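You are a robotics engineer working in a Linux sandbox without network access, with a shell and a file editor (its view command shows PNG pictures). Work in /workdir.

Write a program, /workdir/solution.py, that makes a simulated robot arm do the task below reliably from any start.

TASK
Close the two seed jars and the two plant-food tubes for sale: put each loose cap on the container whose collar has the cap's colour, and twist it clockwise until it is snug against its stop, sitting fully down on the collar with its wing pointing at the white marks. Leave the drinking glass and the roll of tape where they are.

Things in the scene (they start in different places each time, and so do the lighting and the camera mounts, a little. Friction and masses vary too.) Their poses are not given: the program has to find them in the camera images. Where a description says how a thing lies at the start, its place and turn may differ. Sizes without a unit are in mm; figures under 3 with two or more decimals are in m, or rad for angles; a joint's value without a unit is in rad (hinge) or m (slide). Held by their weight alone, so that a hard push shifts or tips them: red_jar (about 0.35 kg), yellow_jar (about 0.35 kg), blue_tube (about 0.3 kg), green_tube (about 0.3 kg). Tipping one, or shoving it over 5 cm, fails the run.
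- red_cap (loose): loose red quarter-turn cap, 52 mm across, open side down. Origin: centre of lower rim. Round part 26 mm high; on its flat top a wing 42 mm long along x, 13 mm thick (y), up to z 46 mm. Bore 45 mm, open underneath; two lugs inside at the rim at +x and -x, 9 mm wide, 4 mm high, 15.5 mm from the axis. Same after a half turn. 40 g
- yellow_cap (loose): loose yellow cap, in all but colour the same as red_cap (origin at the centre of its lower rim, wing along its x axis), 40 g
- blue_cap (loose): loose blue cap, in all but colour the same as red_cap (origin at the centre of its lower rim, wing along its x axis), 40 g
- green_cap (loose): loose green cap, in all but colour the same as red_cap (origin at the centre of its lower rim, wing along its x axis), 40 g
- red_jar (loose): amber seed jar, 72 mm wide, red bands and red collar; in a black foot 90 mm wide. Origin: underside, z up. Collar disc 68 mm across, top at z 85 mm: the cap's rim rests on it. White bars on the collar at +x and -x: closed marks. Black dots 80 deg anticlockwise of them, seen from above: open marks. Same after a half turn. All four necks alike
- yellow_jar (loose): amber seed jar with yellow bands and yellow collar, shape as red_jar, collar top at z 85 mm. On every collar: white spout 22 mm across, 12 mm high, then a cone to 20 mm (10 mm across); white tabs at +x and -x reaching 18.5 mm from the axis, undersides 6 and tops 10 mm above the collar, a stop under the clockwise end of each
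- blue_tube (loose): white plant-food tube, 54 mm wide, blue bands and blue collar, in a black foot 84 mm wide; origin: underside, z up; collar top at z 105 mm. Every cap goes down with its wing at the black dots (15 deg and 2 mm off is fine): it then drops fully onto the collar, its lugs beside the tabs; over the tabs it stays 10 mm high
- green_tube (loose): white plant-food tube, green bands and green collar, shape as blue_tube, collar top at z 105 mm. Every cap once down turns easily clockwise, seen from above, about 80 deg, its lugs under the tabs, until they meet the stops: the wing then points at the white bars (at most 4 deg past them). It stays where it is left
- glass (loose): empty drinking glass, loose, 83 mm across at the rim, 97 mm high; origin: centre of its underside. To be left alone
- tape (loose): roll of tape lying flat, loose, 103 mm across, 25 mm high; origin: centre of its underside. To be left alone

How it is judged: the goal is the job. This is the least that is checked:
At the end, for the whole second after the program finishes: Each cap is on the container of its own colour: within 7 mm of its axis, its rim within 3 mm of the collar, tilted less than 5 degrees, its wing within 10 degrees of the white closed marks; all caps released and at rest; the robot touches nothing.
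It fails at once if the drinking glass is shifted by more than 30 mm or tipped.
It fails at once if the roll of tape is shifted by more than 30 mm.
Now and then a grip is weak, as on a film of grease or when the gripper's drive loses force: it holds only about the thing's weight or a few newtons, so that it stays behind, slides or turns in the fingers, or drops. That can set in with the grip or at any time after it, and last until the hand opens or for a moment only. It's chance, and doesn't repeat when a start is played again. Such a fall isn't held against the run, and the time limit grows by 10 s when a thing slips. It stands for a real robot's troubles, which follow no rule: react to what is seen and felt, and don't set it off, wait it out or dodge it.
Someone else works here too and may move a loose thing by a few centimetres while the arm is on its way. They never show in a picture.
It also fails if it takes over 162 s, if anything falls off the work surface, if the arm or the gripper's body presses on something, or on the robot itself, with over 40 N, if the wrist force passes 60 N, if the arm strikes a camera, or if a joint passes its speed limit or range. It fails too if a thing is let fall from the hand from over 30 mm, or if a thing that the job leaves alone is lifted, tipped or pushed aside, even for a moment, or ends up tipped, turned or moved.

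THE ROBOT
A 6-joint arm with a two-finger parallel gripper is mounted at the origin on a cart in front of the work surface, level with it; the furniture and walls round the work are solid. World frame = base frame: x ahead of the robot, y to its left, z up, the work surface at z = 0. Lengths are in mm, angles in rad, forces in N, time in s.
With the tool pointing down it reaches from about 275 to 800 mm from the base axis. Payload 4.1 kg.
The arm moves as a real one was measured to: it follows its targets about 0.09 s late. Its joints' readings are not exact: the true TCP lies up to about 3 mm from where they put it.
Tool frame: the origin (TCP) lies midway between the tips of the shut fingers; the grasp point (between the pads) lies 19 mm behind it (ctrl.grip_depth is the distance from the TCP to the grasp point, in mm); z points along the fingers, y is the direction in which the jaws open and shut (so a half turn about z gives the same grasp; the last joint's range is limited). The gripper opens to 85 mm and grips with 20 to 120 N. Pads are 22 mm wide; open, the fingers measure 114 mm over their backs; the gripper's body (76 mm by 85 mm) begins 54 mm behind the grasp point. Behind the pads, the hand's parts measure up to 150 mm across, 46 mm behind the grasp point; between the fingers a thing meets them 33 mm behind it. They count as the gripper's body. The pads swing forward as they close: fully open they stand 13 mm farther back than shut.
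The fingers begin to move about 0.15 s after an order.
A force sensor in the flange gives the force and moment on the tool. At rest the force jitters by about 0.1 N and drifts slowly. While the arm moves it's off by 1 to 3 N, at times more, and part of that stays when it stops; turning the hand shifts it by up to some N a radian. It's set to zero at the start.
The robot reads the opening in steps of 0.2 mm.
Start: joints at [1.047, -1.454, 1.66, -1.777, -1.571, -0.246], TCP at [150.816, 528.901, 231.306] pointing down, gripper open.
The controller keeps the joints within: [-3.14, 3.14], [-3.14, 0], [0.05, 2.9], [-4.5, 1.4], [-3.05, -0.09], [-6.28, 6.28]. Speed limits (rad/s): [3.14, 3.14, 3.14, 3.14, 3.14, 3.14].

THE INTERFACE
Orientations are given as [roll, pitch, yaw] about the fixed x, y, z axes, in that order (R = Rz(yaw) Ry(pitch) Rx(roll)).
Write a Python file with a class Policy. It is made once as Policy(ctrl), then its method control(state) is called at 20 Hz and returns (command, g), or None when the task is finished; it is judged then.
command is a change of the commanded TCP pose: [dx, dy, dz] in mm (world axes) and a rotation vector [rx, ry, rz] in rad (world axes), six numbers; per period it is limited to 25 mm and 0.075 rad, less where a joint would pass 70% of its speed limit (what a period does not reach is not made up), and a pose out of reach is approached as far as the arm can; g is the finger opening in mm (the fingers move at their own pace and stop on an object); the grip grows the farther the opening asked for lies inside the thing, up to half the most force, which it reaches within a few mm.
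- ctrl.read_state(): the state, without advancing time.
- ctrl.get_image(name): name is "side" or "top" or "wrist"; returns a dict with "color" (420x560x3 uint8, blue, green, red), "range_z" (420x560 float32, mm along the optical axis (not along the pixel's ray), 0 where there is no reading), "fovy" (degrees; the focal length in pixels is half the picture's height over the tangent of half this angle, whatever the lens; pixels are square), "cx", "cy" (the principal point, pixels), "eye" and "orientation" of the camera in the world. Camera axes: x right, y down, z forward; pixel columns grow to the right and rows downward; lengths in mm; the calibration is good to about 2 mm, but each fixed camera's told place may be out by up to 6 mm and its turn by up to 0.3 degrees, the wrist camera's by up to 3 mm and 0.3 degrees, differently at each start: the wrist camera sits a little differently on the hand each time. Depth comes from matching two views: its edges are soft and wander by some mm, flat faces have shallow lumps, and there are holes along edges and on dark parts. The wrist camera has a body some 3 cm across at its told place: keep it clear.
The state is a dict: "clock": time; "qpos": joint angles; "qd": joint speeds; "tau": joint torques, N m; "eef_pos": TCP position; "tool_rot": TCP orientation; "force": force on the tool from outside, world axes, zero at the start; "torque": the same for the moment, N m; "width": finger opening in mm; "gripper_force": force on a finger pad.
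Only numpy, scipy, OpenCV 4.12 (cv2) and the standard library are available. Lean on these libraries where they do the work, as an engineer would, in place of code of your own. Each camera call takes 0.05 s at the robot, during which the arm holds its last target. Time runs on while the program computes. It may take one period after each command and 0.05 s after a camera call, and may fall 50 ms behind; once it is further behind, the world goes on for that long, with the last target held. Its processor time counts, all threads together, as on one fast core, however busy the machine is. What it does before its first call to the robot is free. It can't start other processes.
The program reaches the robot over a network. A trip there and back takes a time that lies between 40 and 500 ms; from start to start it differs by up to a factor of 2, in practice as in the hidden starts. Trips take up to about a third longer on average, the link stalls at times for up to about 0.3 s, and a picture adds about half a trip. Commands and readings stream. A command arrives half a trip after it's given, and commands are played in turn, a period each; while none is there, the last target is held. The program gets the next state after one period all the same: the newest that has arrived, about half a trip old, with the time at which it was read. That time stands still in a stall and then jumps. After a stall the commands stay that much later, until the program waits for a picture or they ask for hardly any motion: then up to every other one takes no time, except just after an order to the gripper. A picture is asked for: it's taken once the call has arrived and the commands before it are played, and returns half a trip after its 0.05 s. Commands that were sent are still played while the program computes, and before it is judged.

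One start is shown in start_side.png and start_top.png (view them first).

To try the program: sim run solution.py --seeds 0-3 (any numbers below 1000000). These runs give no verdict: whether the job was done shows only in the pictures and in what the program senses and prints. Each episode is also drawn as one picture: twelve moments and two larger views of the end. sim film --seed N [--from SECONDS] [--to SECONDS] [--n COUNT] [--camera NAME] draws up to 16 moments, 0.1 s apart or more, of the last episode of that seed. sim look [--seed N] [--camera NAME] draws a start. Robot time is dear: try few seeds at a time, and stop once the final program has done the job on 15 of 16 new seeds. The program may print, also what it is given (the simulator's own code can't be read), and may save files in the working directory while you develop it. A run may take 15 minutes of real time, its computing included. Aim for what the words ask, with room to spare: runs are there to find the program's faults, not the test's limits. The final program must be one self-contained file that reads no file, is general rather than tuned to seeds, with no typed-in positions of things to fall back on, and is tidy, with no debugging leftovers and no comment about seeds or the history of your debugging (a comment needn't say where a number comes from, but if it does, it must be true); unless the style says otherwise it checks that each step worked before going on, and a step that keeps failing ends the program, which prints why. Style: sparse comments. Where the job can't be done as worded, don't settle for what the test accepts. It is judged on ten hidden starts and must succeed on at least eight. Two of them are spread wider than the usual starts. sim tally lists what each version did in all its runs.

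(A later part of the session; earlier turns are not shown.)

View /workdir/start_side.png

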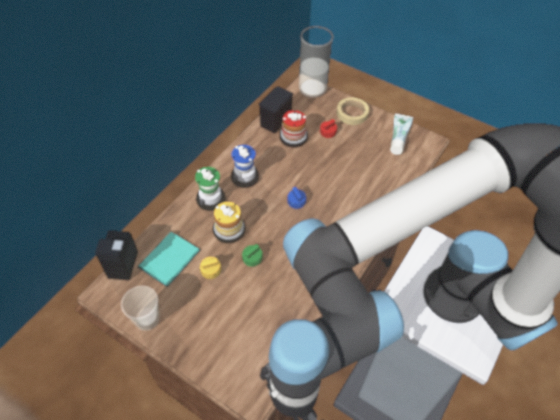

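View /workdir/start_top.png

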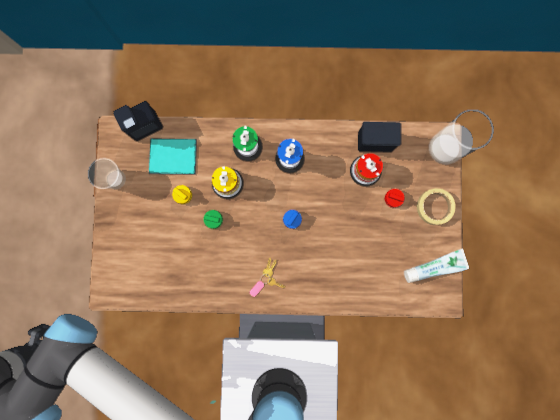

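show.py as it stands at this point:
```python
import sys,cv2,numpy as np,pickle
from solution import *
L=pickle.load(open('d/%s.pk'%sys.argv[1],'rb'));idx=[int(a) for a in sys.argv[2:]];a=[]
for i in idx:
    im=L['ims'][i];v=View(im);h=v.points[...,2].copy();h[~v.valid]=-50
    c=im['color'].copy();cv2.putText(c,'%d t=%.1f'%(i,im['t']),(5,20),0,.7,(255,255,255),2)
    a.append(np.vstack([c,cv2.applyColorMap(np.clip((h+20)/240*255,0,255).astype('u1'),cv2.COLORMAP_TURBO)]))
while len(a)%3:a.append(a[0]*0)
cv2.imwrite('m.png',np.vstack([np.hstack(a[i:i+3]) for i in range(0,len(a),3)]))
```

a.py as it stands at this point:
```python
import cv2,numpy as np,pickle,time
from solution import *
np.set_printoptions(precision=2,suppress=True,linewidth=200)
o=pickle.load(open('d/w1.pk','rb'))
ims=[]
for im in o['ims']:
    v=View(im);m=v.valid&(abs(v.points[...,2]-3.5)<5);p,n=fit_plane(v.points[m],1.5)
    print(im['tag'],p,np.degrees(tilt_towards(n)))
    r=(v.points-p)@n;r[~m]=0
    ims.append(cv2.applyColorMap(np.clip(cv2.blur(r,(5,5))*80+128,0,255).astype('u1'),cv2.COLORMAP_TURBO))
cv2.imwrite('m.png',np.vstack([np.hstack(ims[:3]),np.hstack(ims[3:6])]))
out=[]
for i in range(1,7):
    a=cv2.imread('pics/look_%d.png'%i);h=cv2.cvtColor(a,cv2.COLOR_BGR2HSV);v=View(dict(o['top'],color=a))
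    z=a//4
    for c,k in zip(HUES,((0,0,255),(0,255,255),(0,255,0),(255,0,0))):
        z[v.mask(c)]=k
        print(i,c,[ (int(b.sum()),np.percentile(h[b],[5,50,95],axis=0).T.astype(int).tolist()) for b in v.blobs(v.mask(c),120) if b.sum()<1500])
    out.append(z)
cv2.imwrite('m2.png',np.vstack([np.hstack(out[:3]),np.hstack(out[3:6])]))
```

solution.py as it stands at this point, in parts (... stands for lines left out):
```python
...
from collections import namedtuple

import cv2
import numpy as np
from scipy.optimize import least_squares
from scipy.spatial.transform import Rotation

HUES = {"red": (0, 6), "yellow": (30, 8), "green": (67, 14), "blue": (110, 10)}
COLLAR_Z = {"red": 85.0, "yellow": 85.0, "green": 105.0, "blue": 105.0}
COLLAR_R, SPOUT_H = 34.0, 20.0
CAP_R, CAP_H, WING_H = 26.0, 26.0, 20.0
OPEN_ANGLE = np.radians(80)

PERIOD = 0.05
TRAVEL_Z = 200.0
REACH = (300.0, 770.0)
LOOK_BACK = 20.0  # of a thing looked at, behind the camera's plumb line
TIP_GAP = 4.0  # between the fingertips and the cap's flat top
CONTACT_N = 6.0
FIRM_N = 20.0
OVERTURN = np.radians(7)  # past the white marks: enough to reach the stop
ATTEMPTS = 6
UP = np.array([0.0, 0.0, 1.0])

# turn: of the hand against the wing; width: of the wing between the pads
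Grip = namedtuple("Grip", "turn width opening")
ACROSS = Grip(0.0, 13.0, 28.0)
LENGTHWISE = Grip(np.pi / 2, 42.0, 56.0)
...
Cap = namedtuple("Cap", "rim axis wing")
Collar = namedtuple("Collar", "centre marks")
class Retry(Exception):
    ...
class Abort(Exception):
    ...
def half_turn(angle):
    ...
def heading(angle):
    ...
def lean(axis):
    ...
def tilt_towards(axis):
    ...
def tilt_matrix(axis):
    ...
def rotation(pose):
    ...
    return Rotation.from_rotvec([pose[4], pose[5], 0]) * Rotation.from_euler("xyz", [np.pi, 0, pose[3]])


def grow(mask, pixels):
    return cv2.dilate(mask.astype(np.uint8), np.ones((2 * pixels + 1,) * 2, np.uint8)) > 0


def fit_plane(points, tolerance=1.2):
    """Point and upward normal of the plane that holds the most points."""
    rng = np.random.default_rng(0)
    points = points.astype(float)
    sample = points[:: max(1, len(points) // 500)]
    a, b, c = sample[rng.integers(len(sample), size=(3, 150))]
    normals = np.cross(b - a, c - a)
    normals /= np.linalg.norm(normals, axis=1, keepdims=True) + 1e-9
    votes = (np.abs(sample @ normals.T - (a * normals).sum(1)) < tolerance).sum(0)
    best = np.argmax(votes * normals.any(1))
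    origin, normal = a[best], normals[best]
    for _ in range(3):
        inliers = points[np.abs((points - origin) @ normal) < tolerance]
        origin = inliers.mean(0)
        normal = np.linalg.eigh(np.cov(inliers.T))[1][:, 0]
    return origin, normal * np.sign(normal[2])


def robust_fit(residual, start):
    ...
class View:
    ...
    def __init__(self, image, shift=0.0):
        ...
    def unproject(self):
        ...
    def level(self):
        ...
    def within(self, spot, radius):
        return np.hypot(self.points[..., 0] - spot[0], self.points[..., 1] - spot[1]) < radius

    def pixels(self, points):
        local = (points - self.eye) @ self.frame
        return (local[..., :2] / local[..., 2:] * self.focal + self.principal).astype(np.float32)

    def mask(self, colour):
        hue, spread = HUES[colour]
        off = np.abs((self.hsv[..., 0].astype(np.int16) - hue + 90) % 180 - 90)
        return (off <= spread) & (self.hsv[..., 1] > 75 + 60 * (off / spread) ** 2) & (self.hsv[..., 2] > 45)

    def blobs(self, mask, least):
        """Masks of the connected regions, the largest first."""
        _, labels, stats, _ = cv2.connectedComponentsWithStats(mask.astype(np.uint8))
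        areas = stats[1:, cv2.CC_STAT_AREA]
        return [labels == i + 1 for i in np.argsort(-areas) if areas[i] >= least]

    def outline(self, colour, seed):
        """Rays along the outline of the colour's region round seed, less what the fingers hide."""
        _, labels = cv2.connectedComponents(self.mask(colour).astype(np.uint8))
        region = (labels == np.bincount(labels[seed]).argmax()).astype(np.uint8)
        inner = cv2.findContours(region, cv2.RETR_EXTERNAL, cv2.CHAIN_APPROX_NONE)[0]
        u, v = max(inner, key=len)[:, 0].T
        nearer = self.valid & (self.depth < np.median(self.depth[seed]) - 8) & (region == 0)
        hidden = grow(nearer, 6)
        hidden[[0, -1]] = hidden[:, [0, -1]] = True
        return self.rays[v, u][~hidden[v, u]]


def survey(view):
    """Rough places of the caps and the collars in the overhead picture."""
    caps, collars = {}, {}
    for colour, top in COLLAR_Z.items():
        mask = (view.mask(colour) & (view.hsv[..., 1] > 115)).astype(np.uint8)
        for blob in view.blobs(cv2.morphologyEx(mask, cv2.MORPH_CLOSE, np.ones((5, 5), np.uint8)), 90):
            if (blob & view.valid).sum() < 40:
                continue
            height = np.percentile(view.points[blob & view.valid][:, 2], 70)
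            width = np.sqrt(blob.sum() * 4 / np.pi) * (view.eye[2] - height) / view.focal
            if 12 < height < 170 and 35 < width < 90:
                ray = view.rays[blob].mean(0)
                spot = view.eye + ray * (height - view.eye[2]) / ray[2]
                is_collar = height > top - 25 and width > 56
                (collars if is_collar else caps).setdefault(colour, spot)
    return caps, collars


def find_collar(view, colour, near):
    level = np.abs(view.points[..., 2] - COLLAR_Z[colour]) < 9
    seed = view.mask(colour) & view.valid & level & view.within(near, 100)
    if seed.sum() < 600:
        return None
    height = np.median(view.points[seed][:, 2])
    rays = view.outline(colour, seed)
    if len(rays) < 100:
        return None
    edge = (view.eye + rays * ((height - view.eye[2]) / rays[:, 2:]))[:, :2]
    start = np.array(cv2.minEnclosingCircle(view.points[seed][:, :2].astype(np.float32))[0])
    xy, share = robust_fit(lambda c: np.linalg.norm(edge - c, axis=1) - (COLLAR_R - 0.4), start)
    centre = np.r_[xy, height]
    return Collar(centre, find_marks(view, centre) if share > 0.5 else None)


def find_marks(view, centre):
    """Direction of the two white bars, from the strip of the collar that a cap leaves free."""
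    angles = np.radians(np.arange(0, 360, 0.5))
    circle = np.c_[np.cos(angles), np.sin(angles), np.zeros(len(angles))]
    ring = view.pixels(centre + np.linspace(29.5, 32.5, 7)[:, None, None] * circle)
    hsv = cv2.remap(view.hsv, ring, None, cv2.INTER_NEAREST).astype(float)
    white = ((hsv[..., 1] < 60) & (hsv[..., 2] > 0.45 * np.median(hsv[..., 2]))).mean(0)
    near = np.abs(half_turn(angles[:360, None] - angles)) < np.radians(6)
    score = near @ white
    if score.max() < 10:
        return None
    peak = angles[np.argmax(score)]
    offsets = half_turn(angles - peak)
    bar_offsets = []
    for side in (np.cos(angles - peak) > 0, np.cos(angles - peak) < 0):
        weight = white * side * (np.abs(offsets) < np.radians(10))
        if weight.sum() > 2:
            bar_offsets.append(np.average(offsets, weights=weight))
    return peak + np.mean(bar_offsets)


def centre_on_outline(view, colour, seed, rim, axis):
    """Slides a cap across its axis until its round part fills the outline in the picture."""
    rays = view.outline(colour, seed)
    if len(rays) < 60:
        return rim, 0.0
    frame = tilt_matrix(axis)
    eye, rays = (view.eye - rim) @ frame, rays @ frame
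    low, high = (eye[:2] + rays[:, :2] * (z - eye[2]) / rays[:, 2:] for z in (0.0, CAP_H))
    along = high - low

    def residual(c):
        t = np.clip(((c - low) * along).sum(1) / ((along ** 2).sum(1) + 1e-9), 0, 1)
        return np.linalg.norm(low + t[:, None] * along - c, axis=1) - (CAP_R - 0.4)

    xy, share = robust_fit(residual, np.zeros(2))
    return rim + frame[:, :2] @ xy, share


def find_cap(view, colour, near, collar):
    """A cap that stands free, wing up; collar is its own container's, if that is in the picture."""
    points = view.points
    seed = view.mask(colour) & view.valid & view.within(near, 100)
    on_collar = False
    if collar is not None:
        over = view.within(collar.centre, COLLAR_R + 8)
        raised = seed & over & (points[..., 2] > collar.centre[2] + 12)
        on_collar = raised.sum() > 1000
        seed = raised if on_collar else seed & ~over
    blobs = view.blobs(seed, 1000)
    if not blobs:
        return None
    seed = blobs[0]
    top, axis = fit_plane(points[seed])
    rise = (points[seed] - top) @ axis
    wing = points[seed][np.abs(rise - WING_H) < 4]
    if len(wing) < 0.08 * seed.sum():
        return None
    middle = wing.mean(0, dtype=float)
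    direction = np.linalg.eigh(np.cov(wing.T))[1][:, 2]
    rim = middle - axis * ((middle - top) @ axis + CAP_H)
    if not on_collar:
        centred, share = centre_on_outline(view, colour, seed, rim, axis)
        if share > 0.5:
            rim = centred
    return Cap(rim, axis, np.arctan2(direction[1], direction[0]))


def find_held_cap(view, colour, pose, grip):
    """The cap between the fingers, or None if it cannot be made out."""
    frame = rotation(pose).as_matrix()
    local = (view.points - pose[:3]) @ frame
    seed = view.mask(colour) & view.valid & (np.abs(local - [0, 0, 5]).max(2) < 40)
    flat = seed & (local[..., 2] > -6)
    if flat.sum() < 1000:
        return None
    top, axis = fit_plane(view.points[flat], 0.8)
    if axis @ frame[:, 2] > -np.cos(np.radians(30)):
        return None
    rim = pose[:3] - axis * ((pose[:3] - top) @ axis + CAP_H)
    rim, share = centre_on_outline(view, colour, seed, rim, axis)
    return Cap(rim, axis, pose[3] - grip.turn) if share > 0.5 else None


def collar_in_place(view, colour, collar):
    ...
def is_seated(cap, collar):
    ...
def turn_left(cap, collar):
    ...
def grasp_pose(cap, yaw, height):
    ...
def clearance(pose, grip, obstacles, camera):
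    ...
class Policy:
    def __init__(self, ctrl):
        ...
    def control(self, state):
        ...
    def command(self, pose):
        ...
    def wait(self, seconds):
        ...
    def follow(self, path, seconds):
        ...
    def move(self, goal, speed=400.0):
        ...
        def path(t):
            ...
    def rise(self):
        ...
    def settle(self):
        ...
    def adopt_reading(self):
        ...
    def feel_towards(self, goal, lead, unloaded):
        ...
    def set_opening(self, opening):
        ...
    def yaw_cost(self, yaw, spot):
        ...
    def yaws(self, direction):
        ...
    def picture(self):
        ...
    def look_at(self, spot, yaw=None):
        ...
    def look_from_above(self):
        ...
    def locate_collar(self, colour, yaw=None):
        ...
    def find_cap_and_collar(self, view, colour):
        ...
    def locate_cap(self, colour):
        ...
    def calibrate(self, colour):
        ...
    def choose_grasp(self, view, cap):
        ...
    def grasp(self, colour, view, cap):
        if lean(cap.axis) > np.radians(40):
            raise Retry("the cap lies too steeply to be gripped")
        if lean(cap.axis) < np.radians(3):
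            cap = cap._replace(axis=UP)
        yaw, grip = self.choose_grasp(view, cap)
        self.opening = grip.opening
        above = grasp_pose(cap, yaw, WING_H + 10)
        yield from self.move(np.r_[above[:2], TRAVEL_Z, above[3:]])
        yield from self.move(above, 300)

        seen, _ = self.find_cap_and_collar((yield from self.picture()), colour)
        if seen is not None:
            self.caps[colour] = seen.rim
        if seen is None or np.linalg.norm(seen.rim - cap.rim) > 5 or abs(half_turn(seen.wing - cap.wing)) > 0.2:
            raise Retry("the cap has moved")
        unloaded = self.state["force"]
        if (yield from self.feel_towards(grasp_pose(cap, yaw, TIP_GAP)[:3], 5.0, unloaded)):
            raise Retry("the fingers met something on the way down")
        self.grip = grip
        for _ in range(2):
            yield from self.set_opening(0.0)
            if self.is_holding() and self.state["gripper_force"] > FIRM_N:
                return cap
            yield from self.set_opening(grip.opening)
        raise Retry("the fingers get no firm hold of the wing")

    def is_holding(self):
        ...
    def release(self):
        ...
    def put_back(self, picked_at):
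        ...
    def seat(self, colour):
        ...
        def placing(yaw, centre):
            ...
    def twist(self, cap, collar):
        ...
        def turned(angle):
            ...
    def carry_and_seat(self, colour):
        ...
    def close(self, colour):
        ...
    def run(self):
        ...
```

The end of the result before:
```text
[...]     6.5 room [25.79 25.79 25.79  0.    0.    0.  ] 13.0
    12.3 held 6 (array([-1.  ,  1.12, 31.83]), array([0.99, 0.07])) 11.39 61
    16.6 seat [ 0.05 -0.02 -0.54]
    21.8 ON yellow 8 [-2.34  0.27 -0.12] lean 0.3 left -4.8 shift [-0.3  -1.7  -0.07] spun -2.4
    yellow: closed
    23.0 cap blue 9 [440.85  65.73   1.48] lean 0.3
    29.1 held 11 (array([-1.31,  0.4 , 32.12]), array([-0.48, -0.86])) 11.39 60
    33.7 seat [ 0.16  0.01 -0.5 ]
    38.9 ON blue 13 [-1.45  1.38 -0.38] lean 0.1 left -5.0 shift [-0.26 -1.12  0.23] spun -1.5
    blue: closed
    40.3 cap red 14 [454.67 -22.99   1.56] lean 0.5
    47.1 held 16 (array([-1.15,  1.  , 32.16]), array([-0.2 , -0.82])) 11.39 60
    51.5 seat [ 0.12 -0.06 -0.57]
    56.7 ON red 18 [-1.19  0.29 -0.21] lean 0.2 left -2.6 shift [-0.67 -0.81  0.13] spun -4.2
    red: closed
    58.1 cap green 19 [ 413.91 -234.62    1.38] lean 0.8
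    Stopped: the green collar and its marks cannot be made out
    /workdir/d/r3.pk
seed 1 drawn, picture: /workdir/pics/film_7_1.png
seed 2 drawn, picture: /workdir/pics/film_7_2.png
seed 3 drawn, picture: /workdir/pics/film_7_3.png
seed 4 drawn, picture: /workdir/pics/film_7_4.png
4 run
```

```bash
cd /workdir; python3 show.py r3 21 22 23 8 13 18; cp m.png m2.png; python3 show.py r5 13 14 15 8 11 9
```

View /workdir/m2.png

View /workdir/m.png

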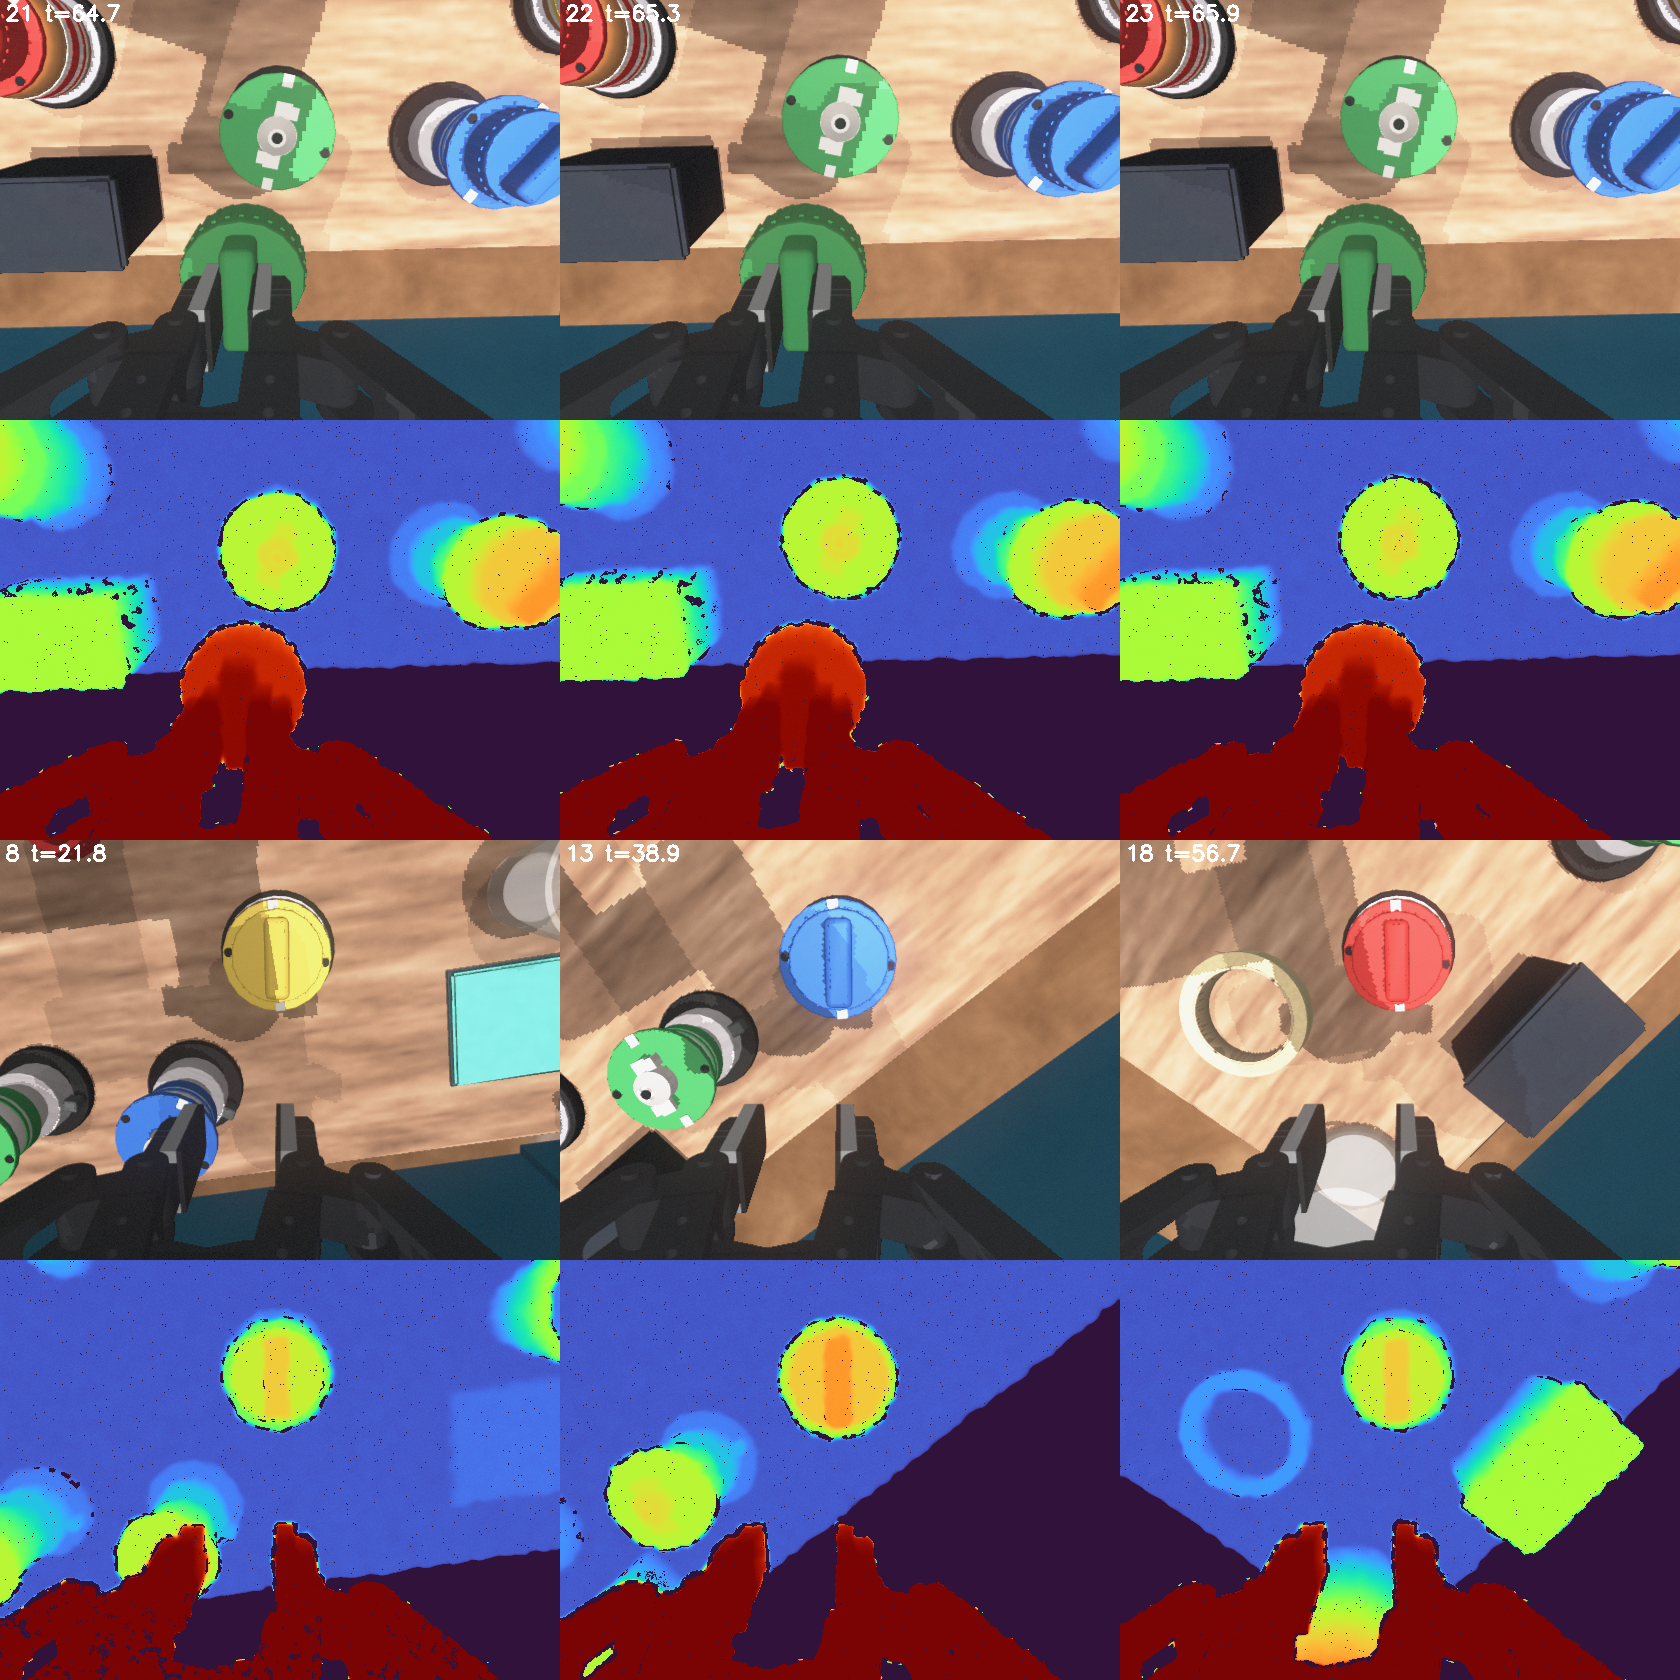

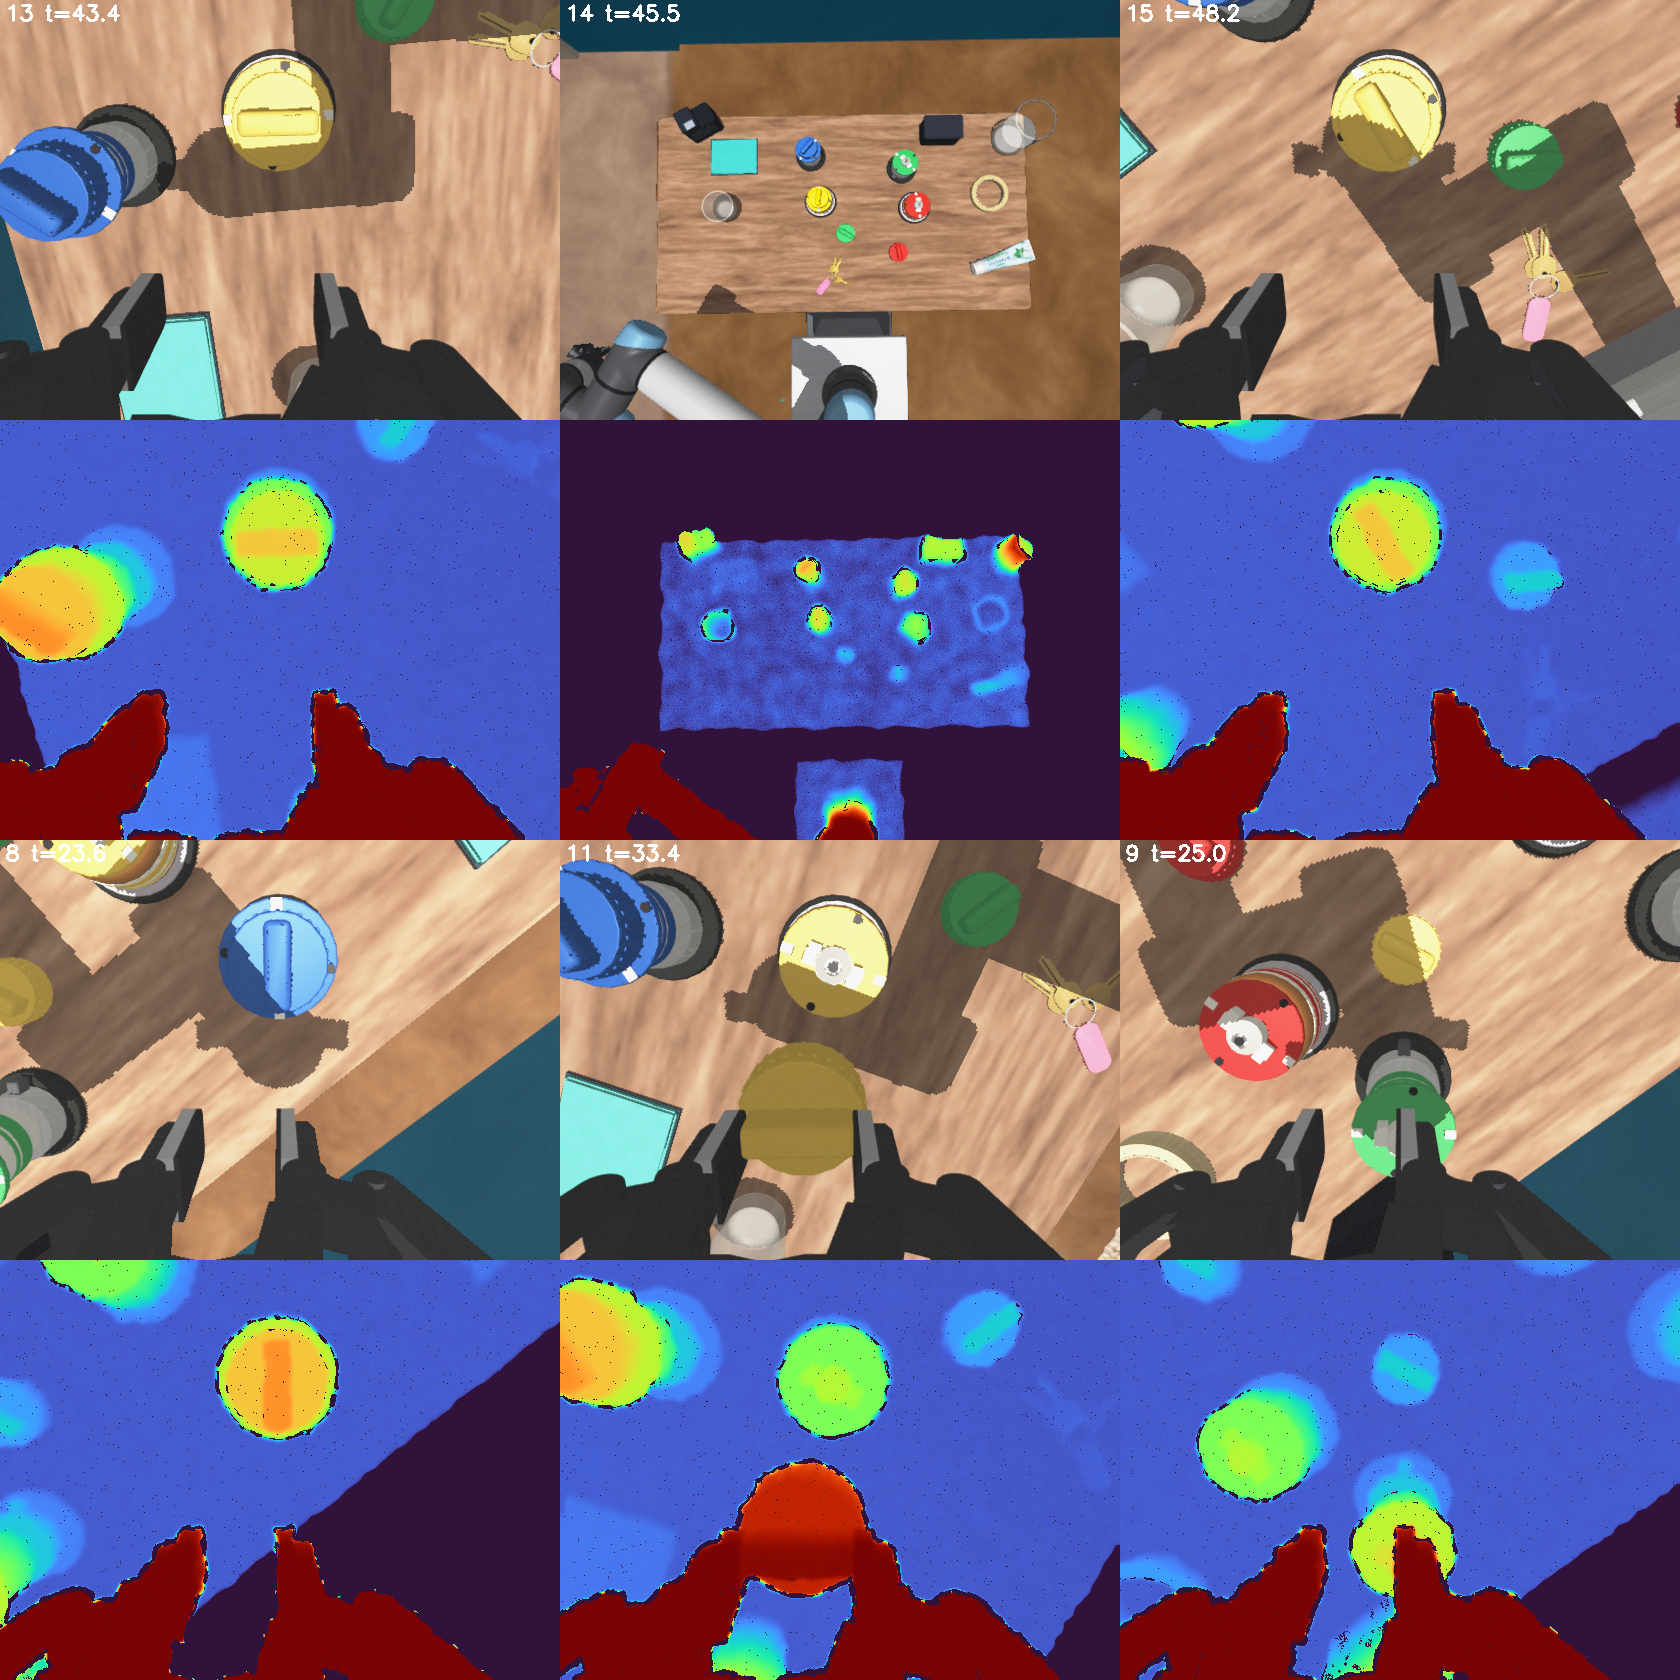

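```bash
cd /workdir; cat > a.py <<'E'
import cv2,numpy as np,pickle,time
from solution import *
np.set_printoptions(precision=2,suppress=True,linewidth=200)
out=[]
for f,i,c in (('r3',22,'green'),('r5',13,'yellow'),('r5',11,'yellow'),('r5',8,'blue'),('r3',8,'yellow'),('r3',18,'red')):
    im=pickle.load(open('d/%s.pk'%f,'rb'))['ims'][i];v=View(im);sl=np.s_[40:200,200:360]
    g=lambda a:cv2.cvtColor(a.astype('u1'),cv2.COLOR_GRAY2BGR)
    out.append(np.vstack([im['color'][sl],g(v.mask(c)[sl]*255),g(v.hsv[sl][...,1])]))
    m=(abs(v.points[...,2]-COLLAR_Z[c]-15)<35)&v.valid;m[200:]=0;m[:,:200]=0;m[:,360:]=0
    print(c,np.percentile(v.hsv[m],[10,25,50,75,90],axis=0).T)
cv2.imwrite('m.png',cv2.resize(np.hstack(out),None,fx=2,fy=2,interpolation=0))
E
python3 a.py
```

View /workdir/m.png

```text
green [[ 16.  63.  65.  66.  66.]
 [ 14.  95. 114. 120. 122.]
 [158. 161. 200. 234. 238.]]
yellow [[ 22.  22.  30.  30.  30.]
 [ 73.  78.  95. 151. 155.]
 [156. 162. 247. 247. 247.]]
yellow [[ 14.  22.  27.  30.  30.]
 [  7.  73.  80. 151. 155.]
 [155. 158. 247. 247. 247.]]
blue [[ 99. 100. 104. 109. 109.]
 [ 88. 100. 124. 156. 162.]
 [132. 136. 246. 247. 247.]]
yellow [[ 22.  23.  25.  29.  30.]
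 [124. 133. 146. 156. 157.]
 [178. 185. 225. 243. 244.]]
red [[  1.   1.   1.   1.   2.]
 [141. 145. 149. 169. 177.]
 [212. 241. 247. 247. 247.]]
```

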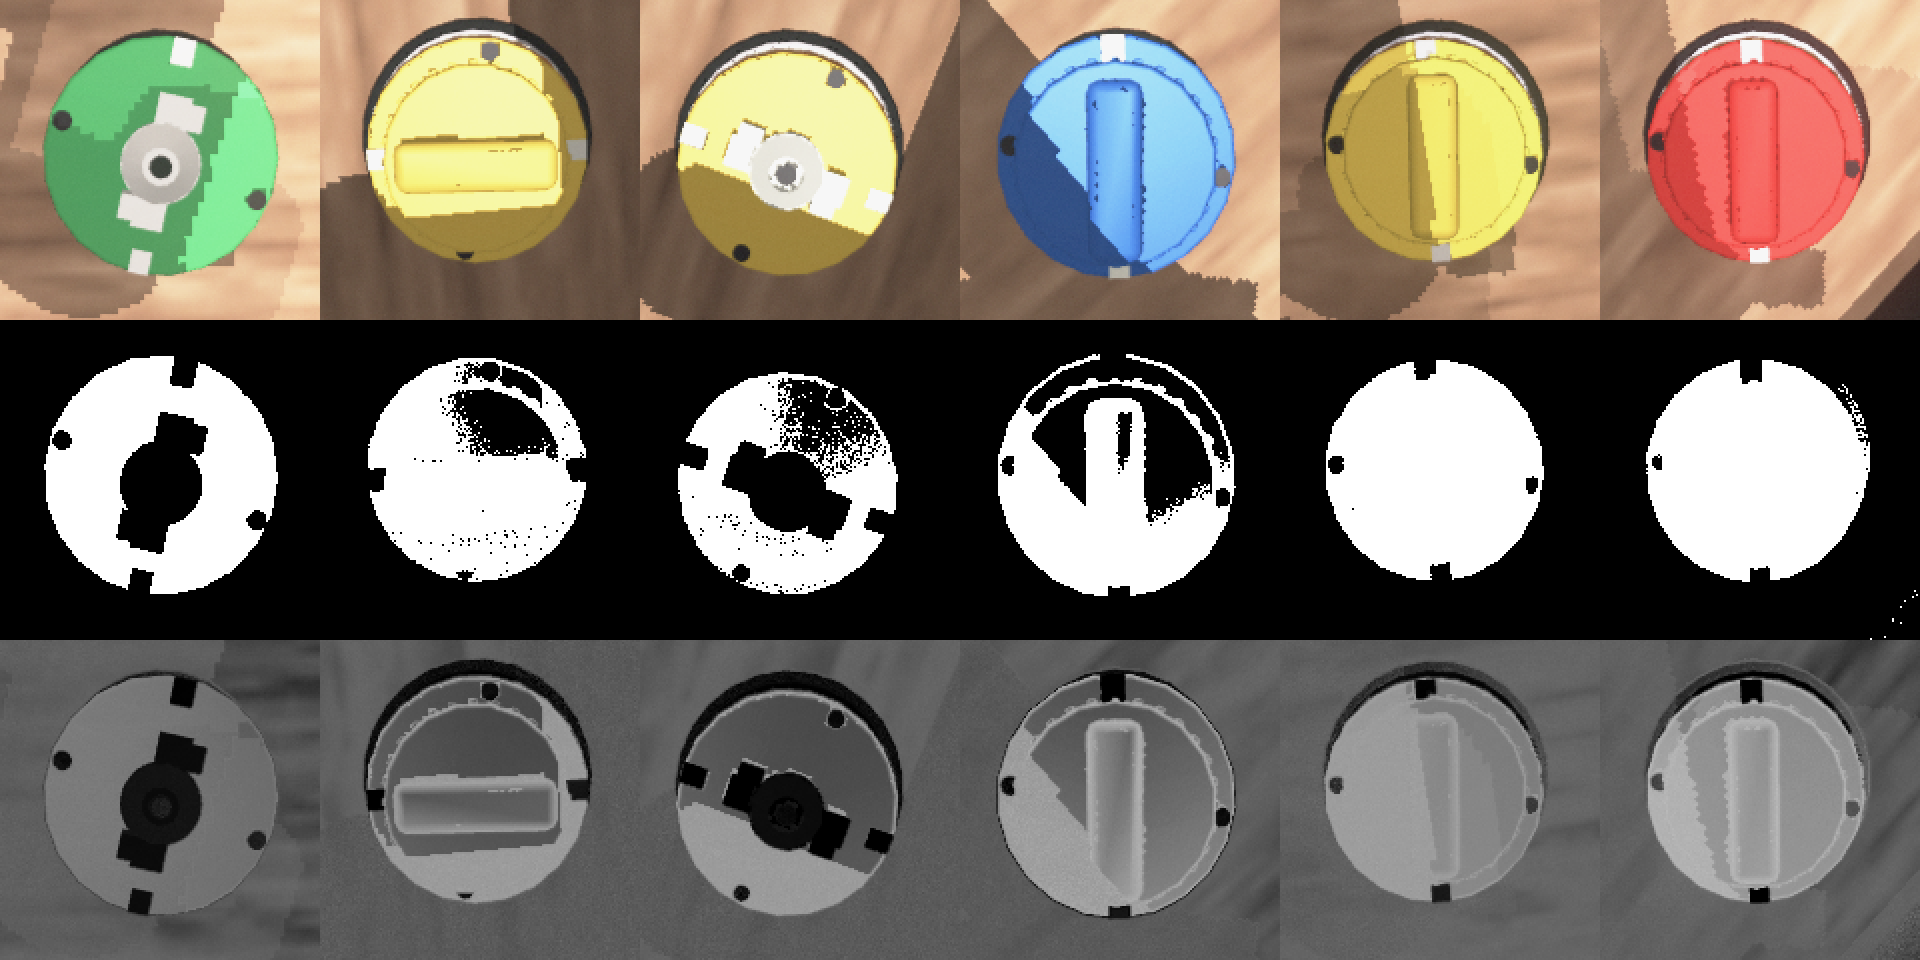

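```bash
cd /workdir; python3 - <<'E'
s=open('solution.py').read()
def R(a,b):
    global s
    assert s.count(a)==1,a
    s=s.replace(a,b)
def B(a,b,new):
    global s
    i=s.index(a);j=s.index(b,i);s=s[:i]+new+s[j:]
B("HUES = ","COLLAR_Z =",'''# hue range and least saturation of the plain colour; hue range where strong light washes it out
Tint = namedtuple("Tint", "hues saturation pale_hues")
TINTS = {
    "red": Tint((-6, 5), 105, (-6, 4)),
    "yellow": Tint((19, 36), 115, (26, 38)),
    "green": Tint((52, 79), 70, (52, 79)),
    "blue": Tint((104, 120), 110, (94, 120)),
}
''')
s=s.replace("HUES","TINTS")
B("    def mask(self","    def blobs",'''    def mask(self, colour, pale=True):
        tint = TINTS[colour]
        hue, saturation, value = cv2.split(self.hsv)
        hue = (hue.astype(np.int16) + 20) % 180 - 20
        mask = (hue >= tint.hues[0]) & (hue <= tint.hues[1]) & (saturation > tint.saturation) & (value > 45)
        if pale:
            mask |= (hue >= tint.pale_hues[0]) & (hue <= tint.pale_hues[1]) & (saturation > 40) & (value > 200)
        return mask

''')
B("    def blobs","def find_collar",'''    def outline(self, colour, seed):
        """Rays along the colour's edge round seed, less what the fingers or the picture's border cut off."""
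        bounds = grow(seed, 8)
        region = self.mask(colour) & bounds
        contours = cv2.findContours(region.astype(np.uint8), cv2.RETR_EXTERNAL, cv2.CHAIN_APPROX_NONE)[0]
        u, v = max(contours, key=len)[:, 0].T
        nearer = self.valid & ~region & (self.depth < np.median(self.depth[seed]) - 8)
        hidden = grow(nearer, 6) | grow(~bounds, 1)
        hidden[[0, -1]] = hidden[:, [0, -1]] = True
        return self.rays[v, u][~hidden[v, u]]

    def area(self, mask):
        return ((self.depth[mask] / self.focal) ** 2).sum()


def survey(view):
    """Rough places of the caps and the collars in the overhead picture."""
    heights = view.points[..., 2]

    def find(mask, lowest):
        for blob in blobs(mask, 80):
            if (blob & view.valid).sum() > 40:
                height = np.percentile(heights[blob & view.valid], 70)
                if lowest < height < 170 and view.area(blob) < 7000:
                    ray = view.rays[blob].mean(0)
                    return blob, view.eye + ray * (height - view.eye[2]) / ray[2]
        return None, None

    caps, collars = {}, {}
    for colour, top in COLLAR_Z.items():
        mask = view.mask(colour, pale=False)
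        if colour != "yellow":
            mask = view.mask(colour)
        blob, spot = find(fill(mask & (~view.valid | (heights > top - 35)), 2), top - 25)
        if blob is not None:
            collars[colour] = np.r_[spot[:2], top]
            mask &= ~grow(blob, 3)
        blob, spot = find(~fill(~mask, 2), 12)
        if blob is not None:
            caps[colour] = spot
    return caps, collars


''')
R('''        mask = view.mask(colour, pale=False)
        if colour != "yellow":
            mask = view.mask(colour)
''','''        mask = view.mask(colour) & (view.hsv[..., 1] > 90)
''')
R("def mask(self, colour, pale=True):","def mask(self, colour):")
R('''        mask = (hue >= tint.hues[0]) & (hue <= tint.hues[1]) & (saturation > tint.saturation) & (value > 45)
        if pale:
            mask |= (hue >= tint.pale_hues[0]) & (hue <= tint.pale_hues[1]) & (saturation > 40) & (value > 200)
        return mask
''','''        plain = (hue >= tint.hues[0]) & (hue <= tint.hues[1]) & (saturation > tint.saturation) & (value > 45)
        pale = (hue >= tint.pale_hues[0]) & (hue <= tint.pale_hues[1]) & (saturation > 40) & (value > 200)
        return plain | pale
''')
R('''def fit_plane(''','''def fill(mask, pixels):
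    """Closes the gaps up to twice this wide."""
    return ~grow(~grow(mask, pixels), pixels)


def blobs(mask, least):
    """Masks of the connected regions, the largest first."""
    _, labels, stats, _ = cv2.connectedComponentsWithStats(mask.astype(np.uint8))
    areas = stats[1:, cv2.CC_STAT_AREA]
    return [labels == i + 1 for i in np.argsort(-areas) if areas[i] >= least]


def fit_plane(''')
B("def find_collar","def centre_on_outline",'''def find_collar(view, colour, near):
    """The collar near this place; its marks are None if it shows too poorly."""
    level = np.abs(view.points[..., 2] - COLLAR_Z[colour]) < 9
    seed = view.mask(colour) & view.valid & level & view.within(near, 100)
    seed &= sum(blobs(grow(seed, 4), 600)[:1]) > 0
    if view.area(seed) < 150:
        return None
    height = np.median(view.points[seed][:, 2])
    centre = np.r_[cv2.minEnclosingCircle(view.points[seed][:, :2])[0], height]
    rays = view.outline(colour, seed | view.within(centre, COLLAR_R) & view.valid & (view.points[..., 2] > height))
    if len(rays) < 100:
        return Collar(centre, None)
    edge = (view.eye + rays * ((height - view.eye[2]) / rays[:, 2:]))[:, :2]
    centre[:2], share = robust_fit(lambda c: np.linalg.norm(edge - c, axis=1) - (COLLAR_R - 0.4), centre[:2])
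    return Collar(centre, find_marks(view, colour, centre) if share > 0.4 else None)


def find_marks(view, colour, centre):
    """Direction of the two white bars, from the strip of the collar that a cap leaves free."""
    angles = np.radians(np.arange(0, 360, 0.5))
    circle = np.c_[np.cos(angles), np.sin(angles), np.zeros(len(angles))]
    ring = view.pixels(centre + np.linspace(29.5, 32.5, 7)[:, None, None] * circle)
    marked = cv2.remap(np.uint8(~view.mask(colour)), ring, None, cv2.INTER_NEAREST)
    light = cv2.remap(view.hsv, ring, None, cv2.INTER_NEAREST)[..., 2] / 255
    offsets = half_turn(angles - angles[:360, None])
    bars = (np.abs(offsets) < np.radians(6)) @ (marked * light).mean(0)
    dots = (np.abs(offsets - OPEN_ANGLE) < np.radians(6)) @ (marked * (1 - light)).mean(0)
    best = np.argmax(bars + dots)
    if bars[best] < 6:
        return None
    middles = []
    for side in (1, -1):
        weight = marked.mean(0) * (side * np.cos(angles - angles[best]) > np.cos(np.radians(10)))
        if weight.sum() > 2:
            middles.append(np.average(offsets[best], weights=weight))
    return angles[best] + np.mean(middles)


''')
B("    blobs = view.blobs(seed, 1000)","def find_held_cap",'''    for blob in blobs(seed, 1000):
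        top, axis = fit_plane(points[blob])
        wing = blob & (np.abs((points - top) @ axis - WING_H) < 4)
        if not 250 < view.area(wing) < 900:
            continue
        middle = points[wing].mean(0, dtype=float)
        direction = np.linalg.eigh(np.cov(points[wing].T))[1][:, 2]
        if lean(axis) < np.radians(3):
            axis = UP
        rim = middle - axis * ((middle - top) @ axis + CAP_H)
        if not on_collar:
            centred, share = centre_on_outline(view, colour, blob, rim, axis)
            if share > 0.5:
                rim = centred
        return Cap(rim, axis, np.arctan2(direction[1], direction[0]))
    return None


''')
R("seed = view.mask(colour) & view.valid & view.within(near, 100)\n    on","seed = view.mask(colour) & view.valid & view.within(near, 100) & (points[..., 2] > 16)\n    on")
R('''        if lean(cap.axis) < np.radians(3):
            cap = cap._replace(axis=UP)
''','')
R("np.radians(7)  # past","np.radians(9)  # past")
open('solution.py','w').write(s)
E
cat > a.py <<'E'
import cv2,numpy as np,pickle,time,solution as S
from solution import *
np.set_printoptions(precision=2,suppress=True,linewidth=200)
sh=[];rf=S.robust_fit
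def rf2(res,st):
    r=rf(res,st);f=least_squares(lambda x:res(x[:2])-x[2],np.r_[r[0],0],loss='cauchy',f_scale=.4);sh.append((round(float(r[1]),2),(f.x-np.r_[r[0],0]).round(2).tolist()));return r
S.robust_fit=rf2
for f in ('r2','r3','r4','r5','r6'):
    L=pickle.load(open('d/%s.pk'%f,'rb'));print(f)
    for i,im in enumerate(L['ims']):
        if im['name']=='top':
            caps,cols=survey(View(im));print(caps,cols)
            if i==1:C,K=caps,cols
            continue
        if i==0:continue
        pose=im['pose'];v=View(im,rotation(pose).apply(im['err'])).level();spot=pose[:3]+rotation(pose).apply([56,15,0])
        w=min(L['log'],key=lambda s:abs(s['clock']-im['t']));sh.clear();o=[]
        if pose[2]<199:continue
        for c in TINTS:
            if np.hypot(*(K[c]-spot)[:2])<30:
                k=find_collar(v,c,K[c]);o+=[c,k.centre,k.marks and round(np.degrees(k.marks),1)]
                if w['g']==0:
                    h=find_held_cap(v,c,pose,ACROSS);o+=['held',h and rotation(pose).inv().apply(h.rim-pose[:3])]
                else:
                    p=find_cap(v,c,K[c],k);o+=['on',p and (rotation(pose).inv().apply(p.rim-k.centre),round(np.degrees(turn_left(p,k)),1))]
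            elif np.hypot(*(C[c]-spot)[:2])<30:
                p=find_cap(v,c,C[c],find_collar(v,c,K[c]));o+=[c,'cap',p and p.rim]
        print(i,*o,sh)
E
python3 a.py
```

```text
r2
{'red': array([545.58, 136.31,  35.04]), 'yellow': array([ 485.97, -249.87,   33.28]), 'green': array([ 518.2 , -112.79,   32.78]), 'blue': array([351.49, 281.46,  32.42])} {'red': array([ 694.08, -104.81,   85.  ]), 'yellow': array([696.12, 130.78,  85.  ]), 'green': array([606.18,  10.35, 105.  ]), 'blue': array([ 610.4 , -261.47,  105.  ])}
Traceback (most recent call last):
  File "/workdir/a.py", line 21, in <module>
    k=find_collar(v,c,K[c]);o+=[c,k.centre,k.marks and round(np.degrees(k.marks),1)]
  File "/workdir/solution.py", line 216, in find_collar
    centre = np.r_[cv2.minEnclosingCircle(view.points[seed][:, :2])[0], height]
                   ~~~~~~~~~~~~~~~~~~~~~~^^^^^^^^^^^^^^^^^^^^^^^^^^
cv2.error: OpenCV(4.12.0) /io/opencv/modules/imgproc/src/shapedescr.cpp:201: error: (-215:Assertion failed) count >= 0 && (depth == CV_32F || depth == CV_32S) in function 'minEnclosingCircle'
```

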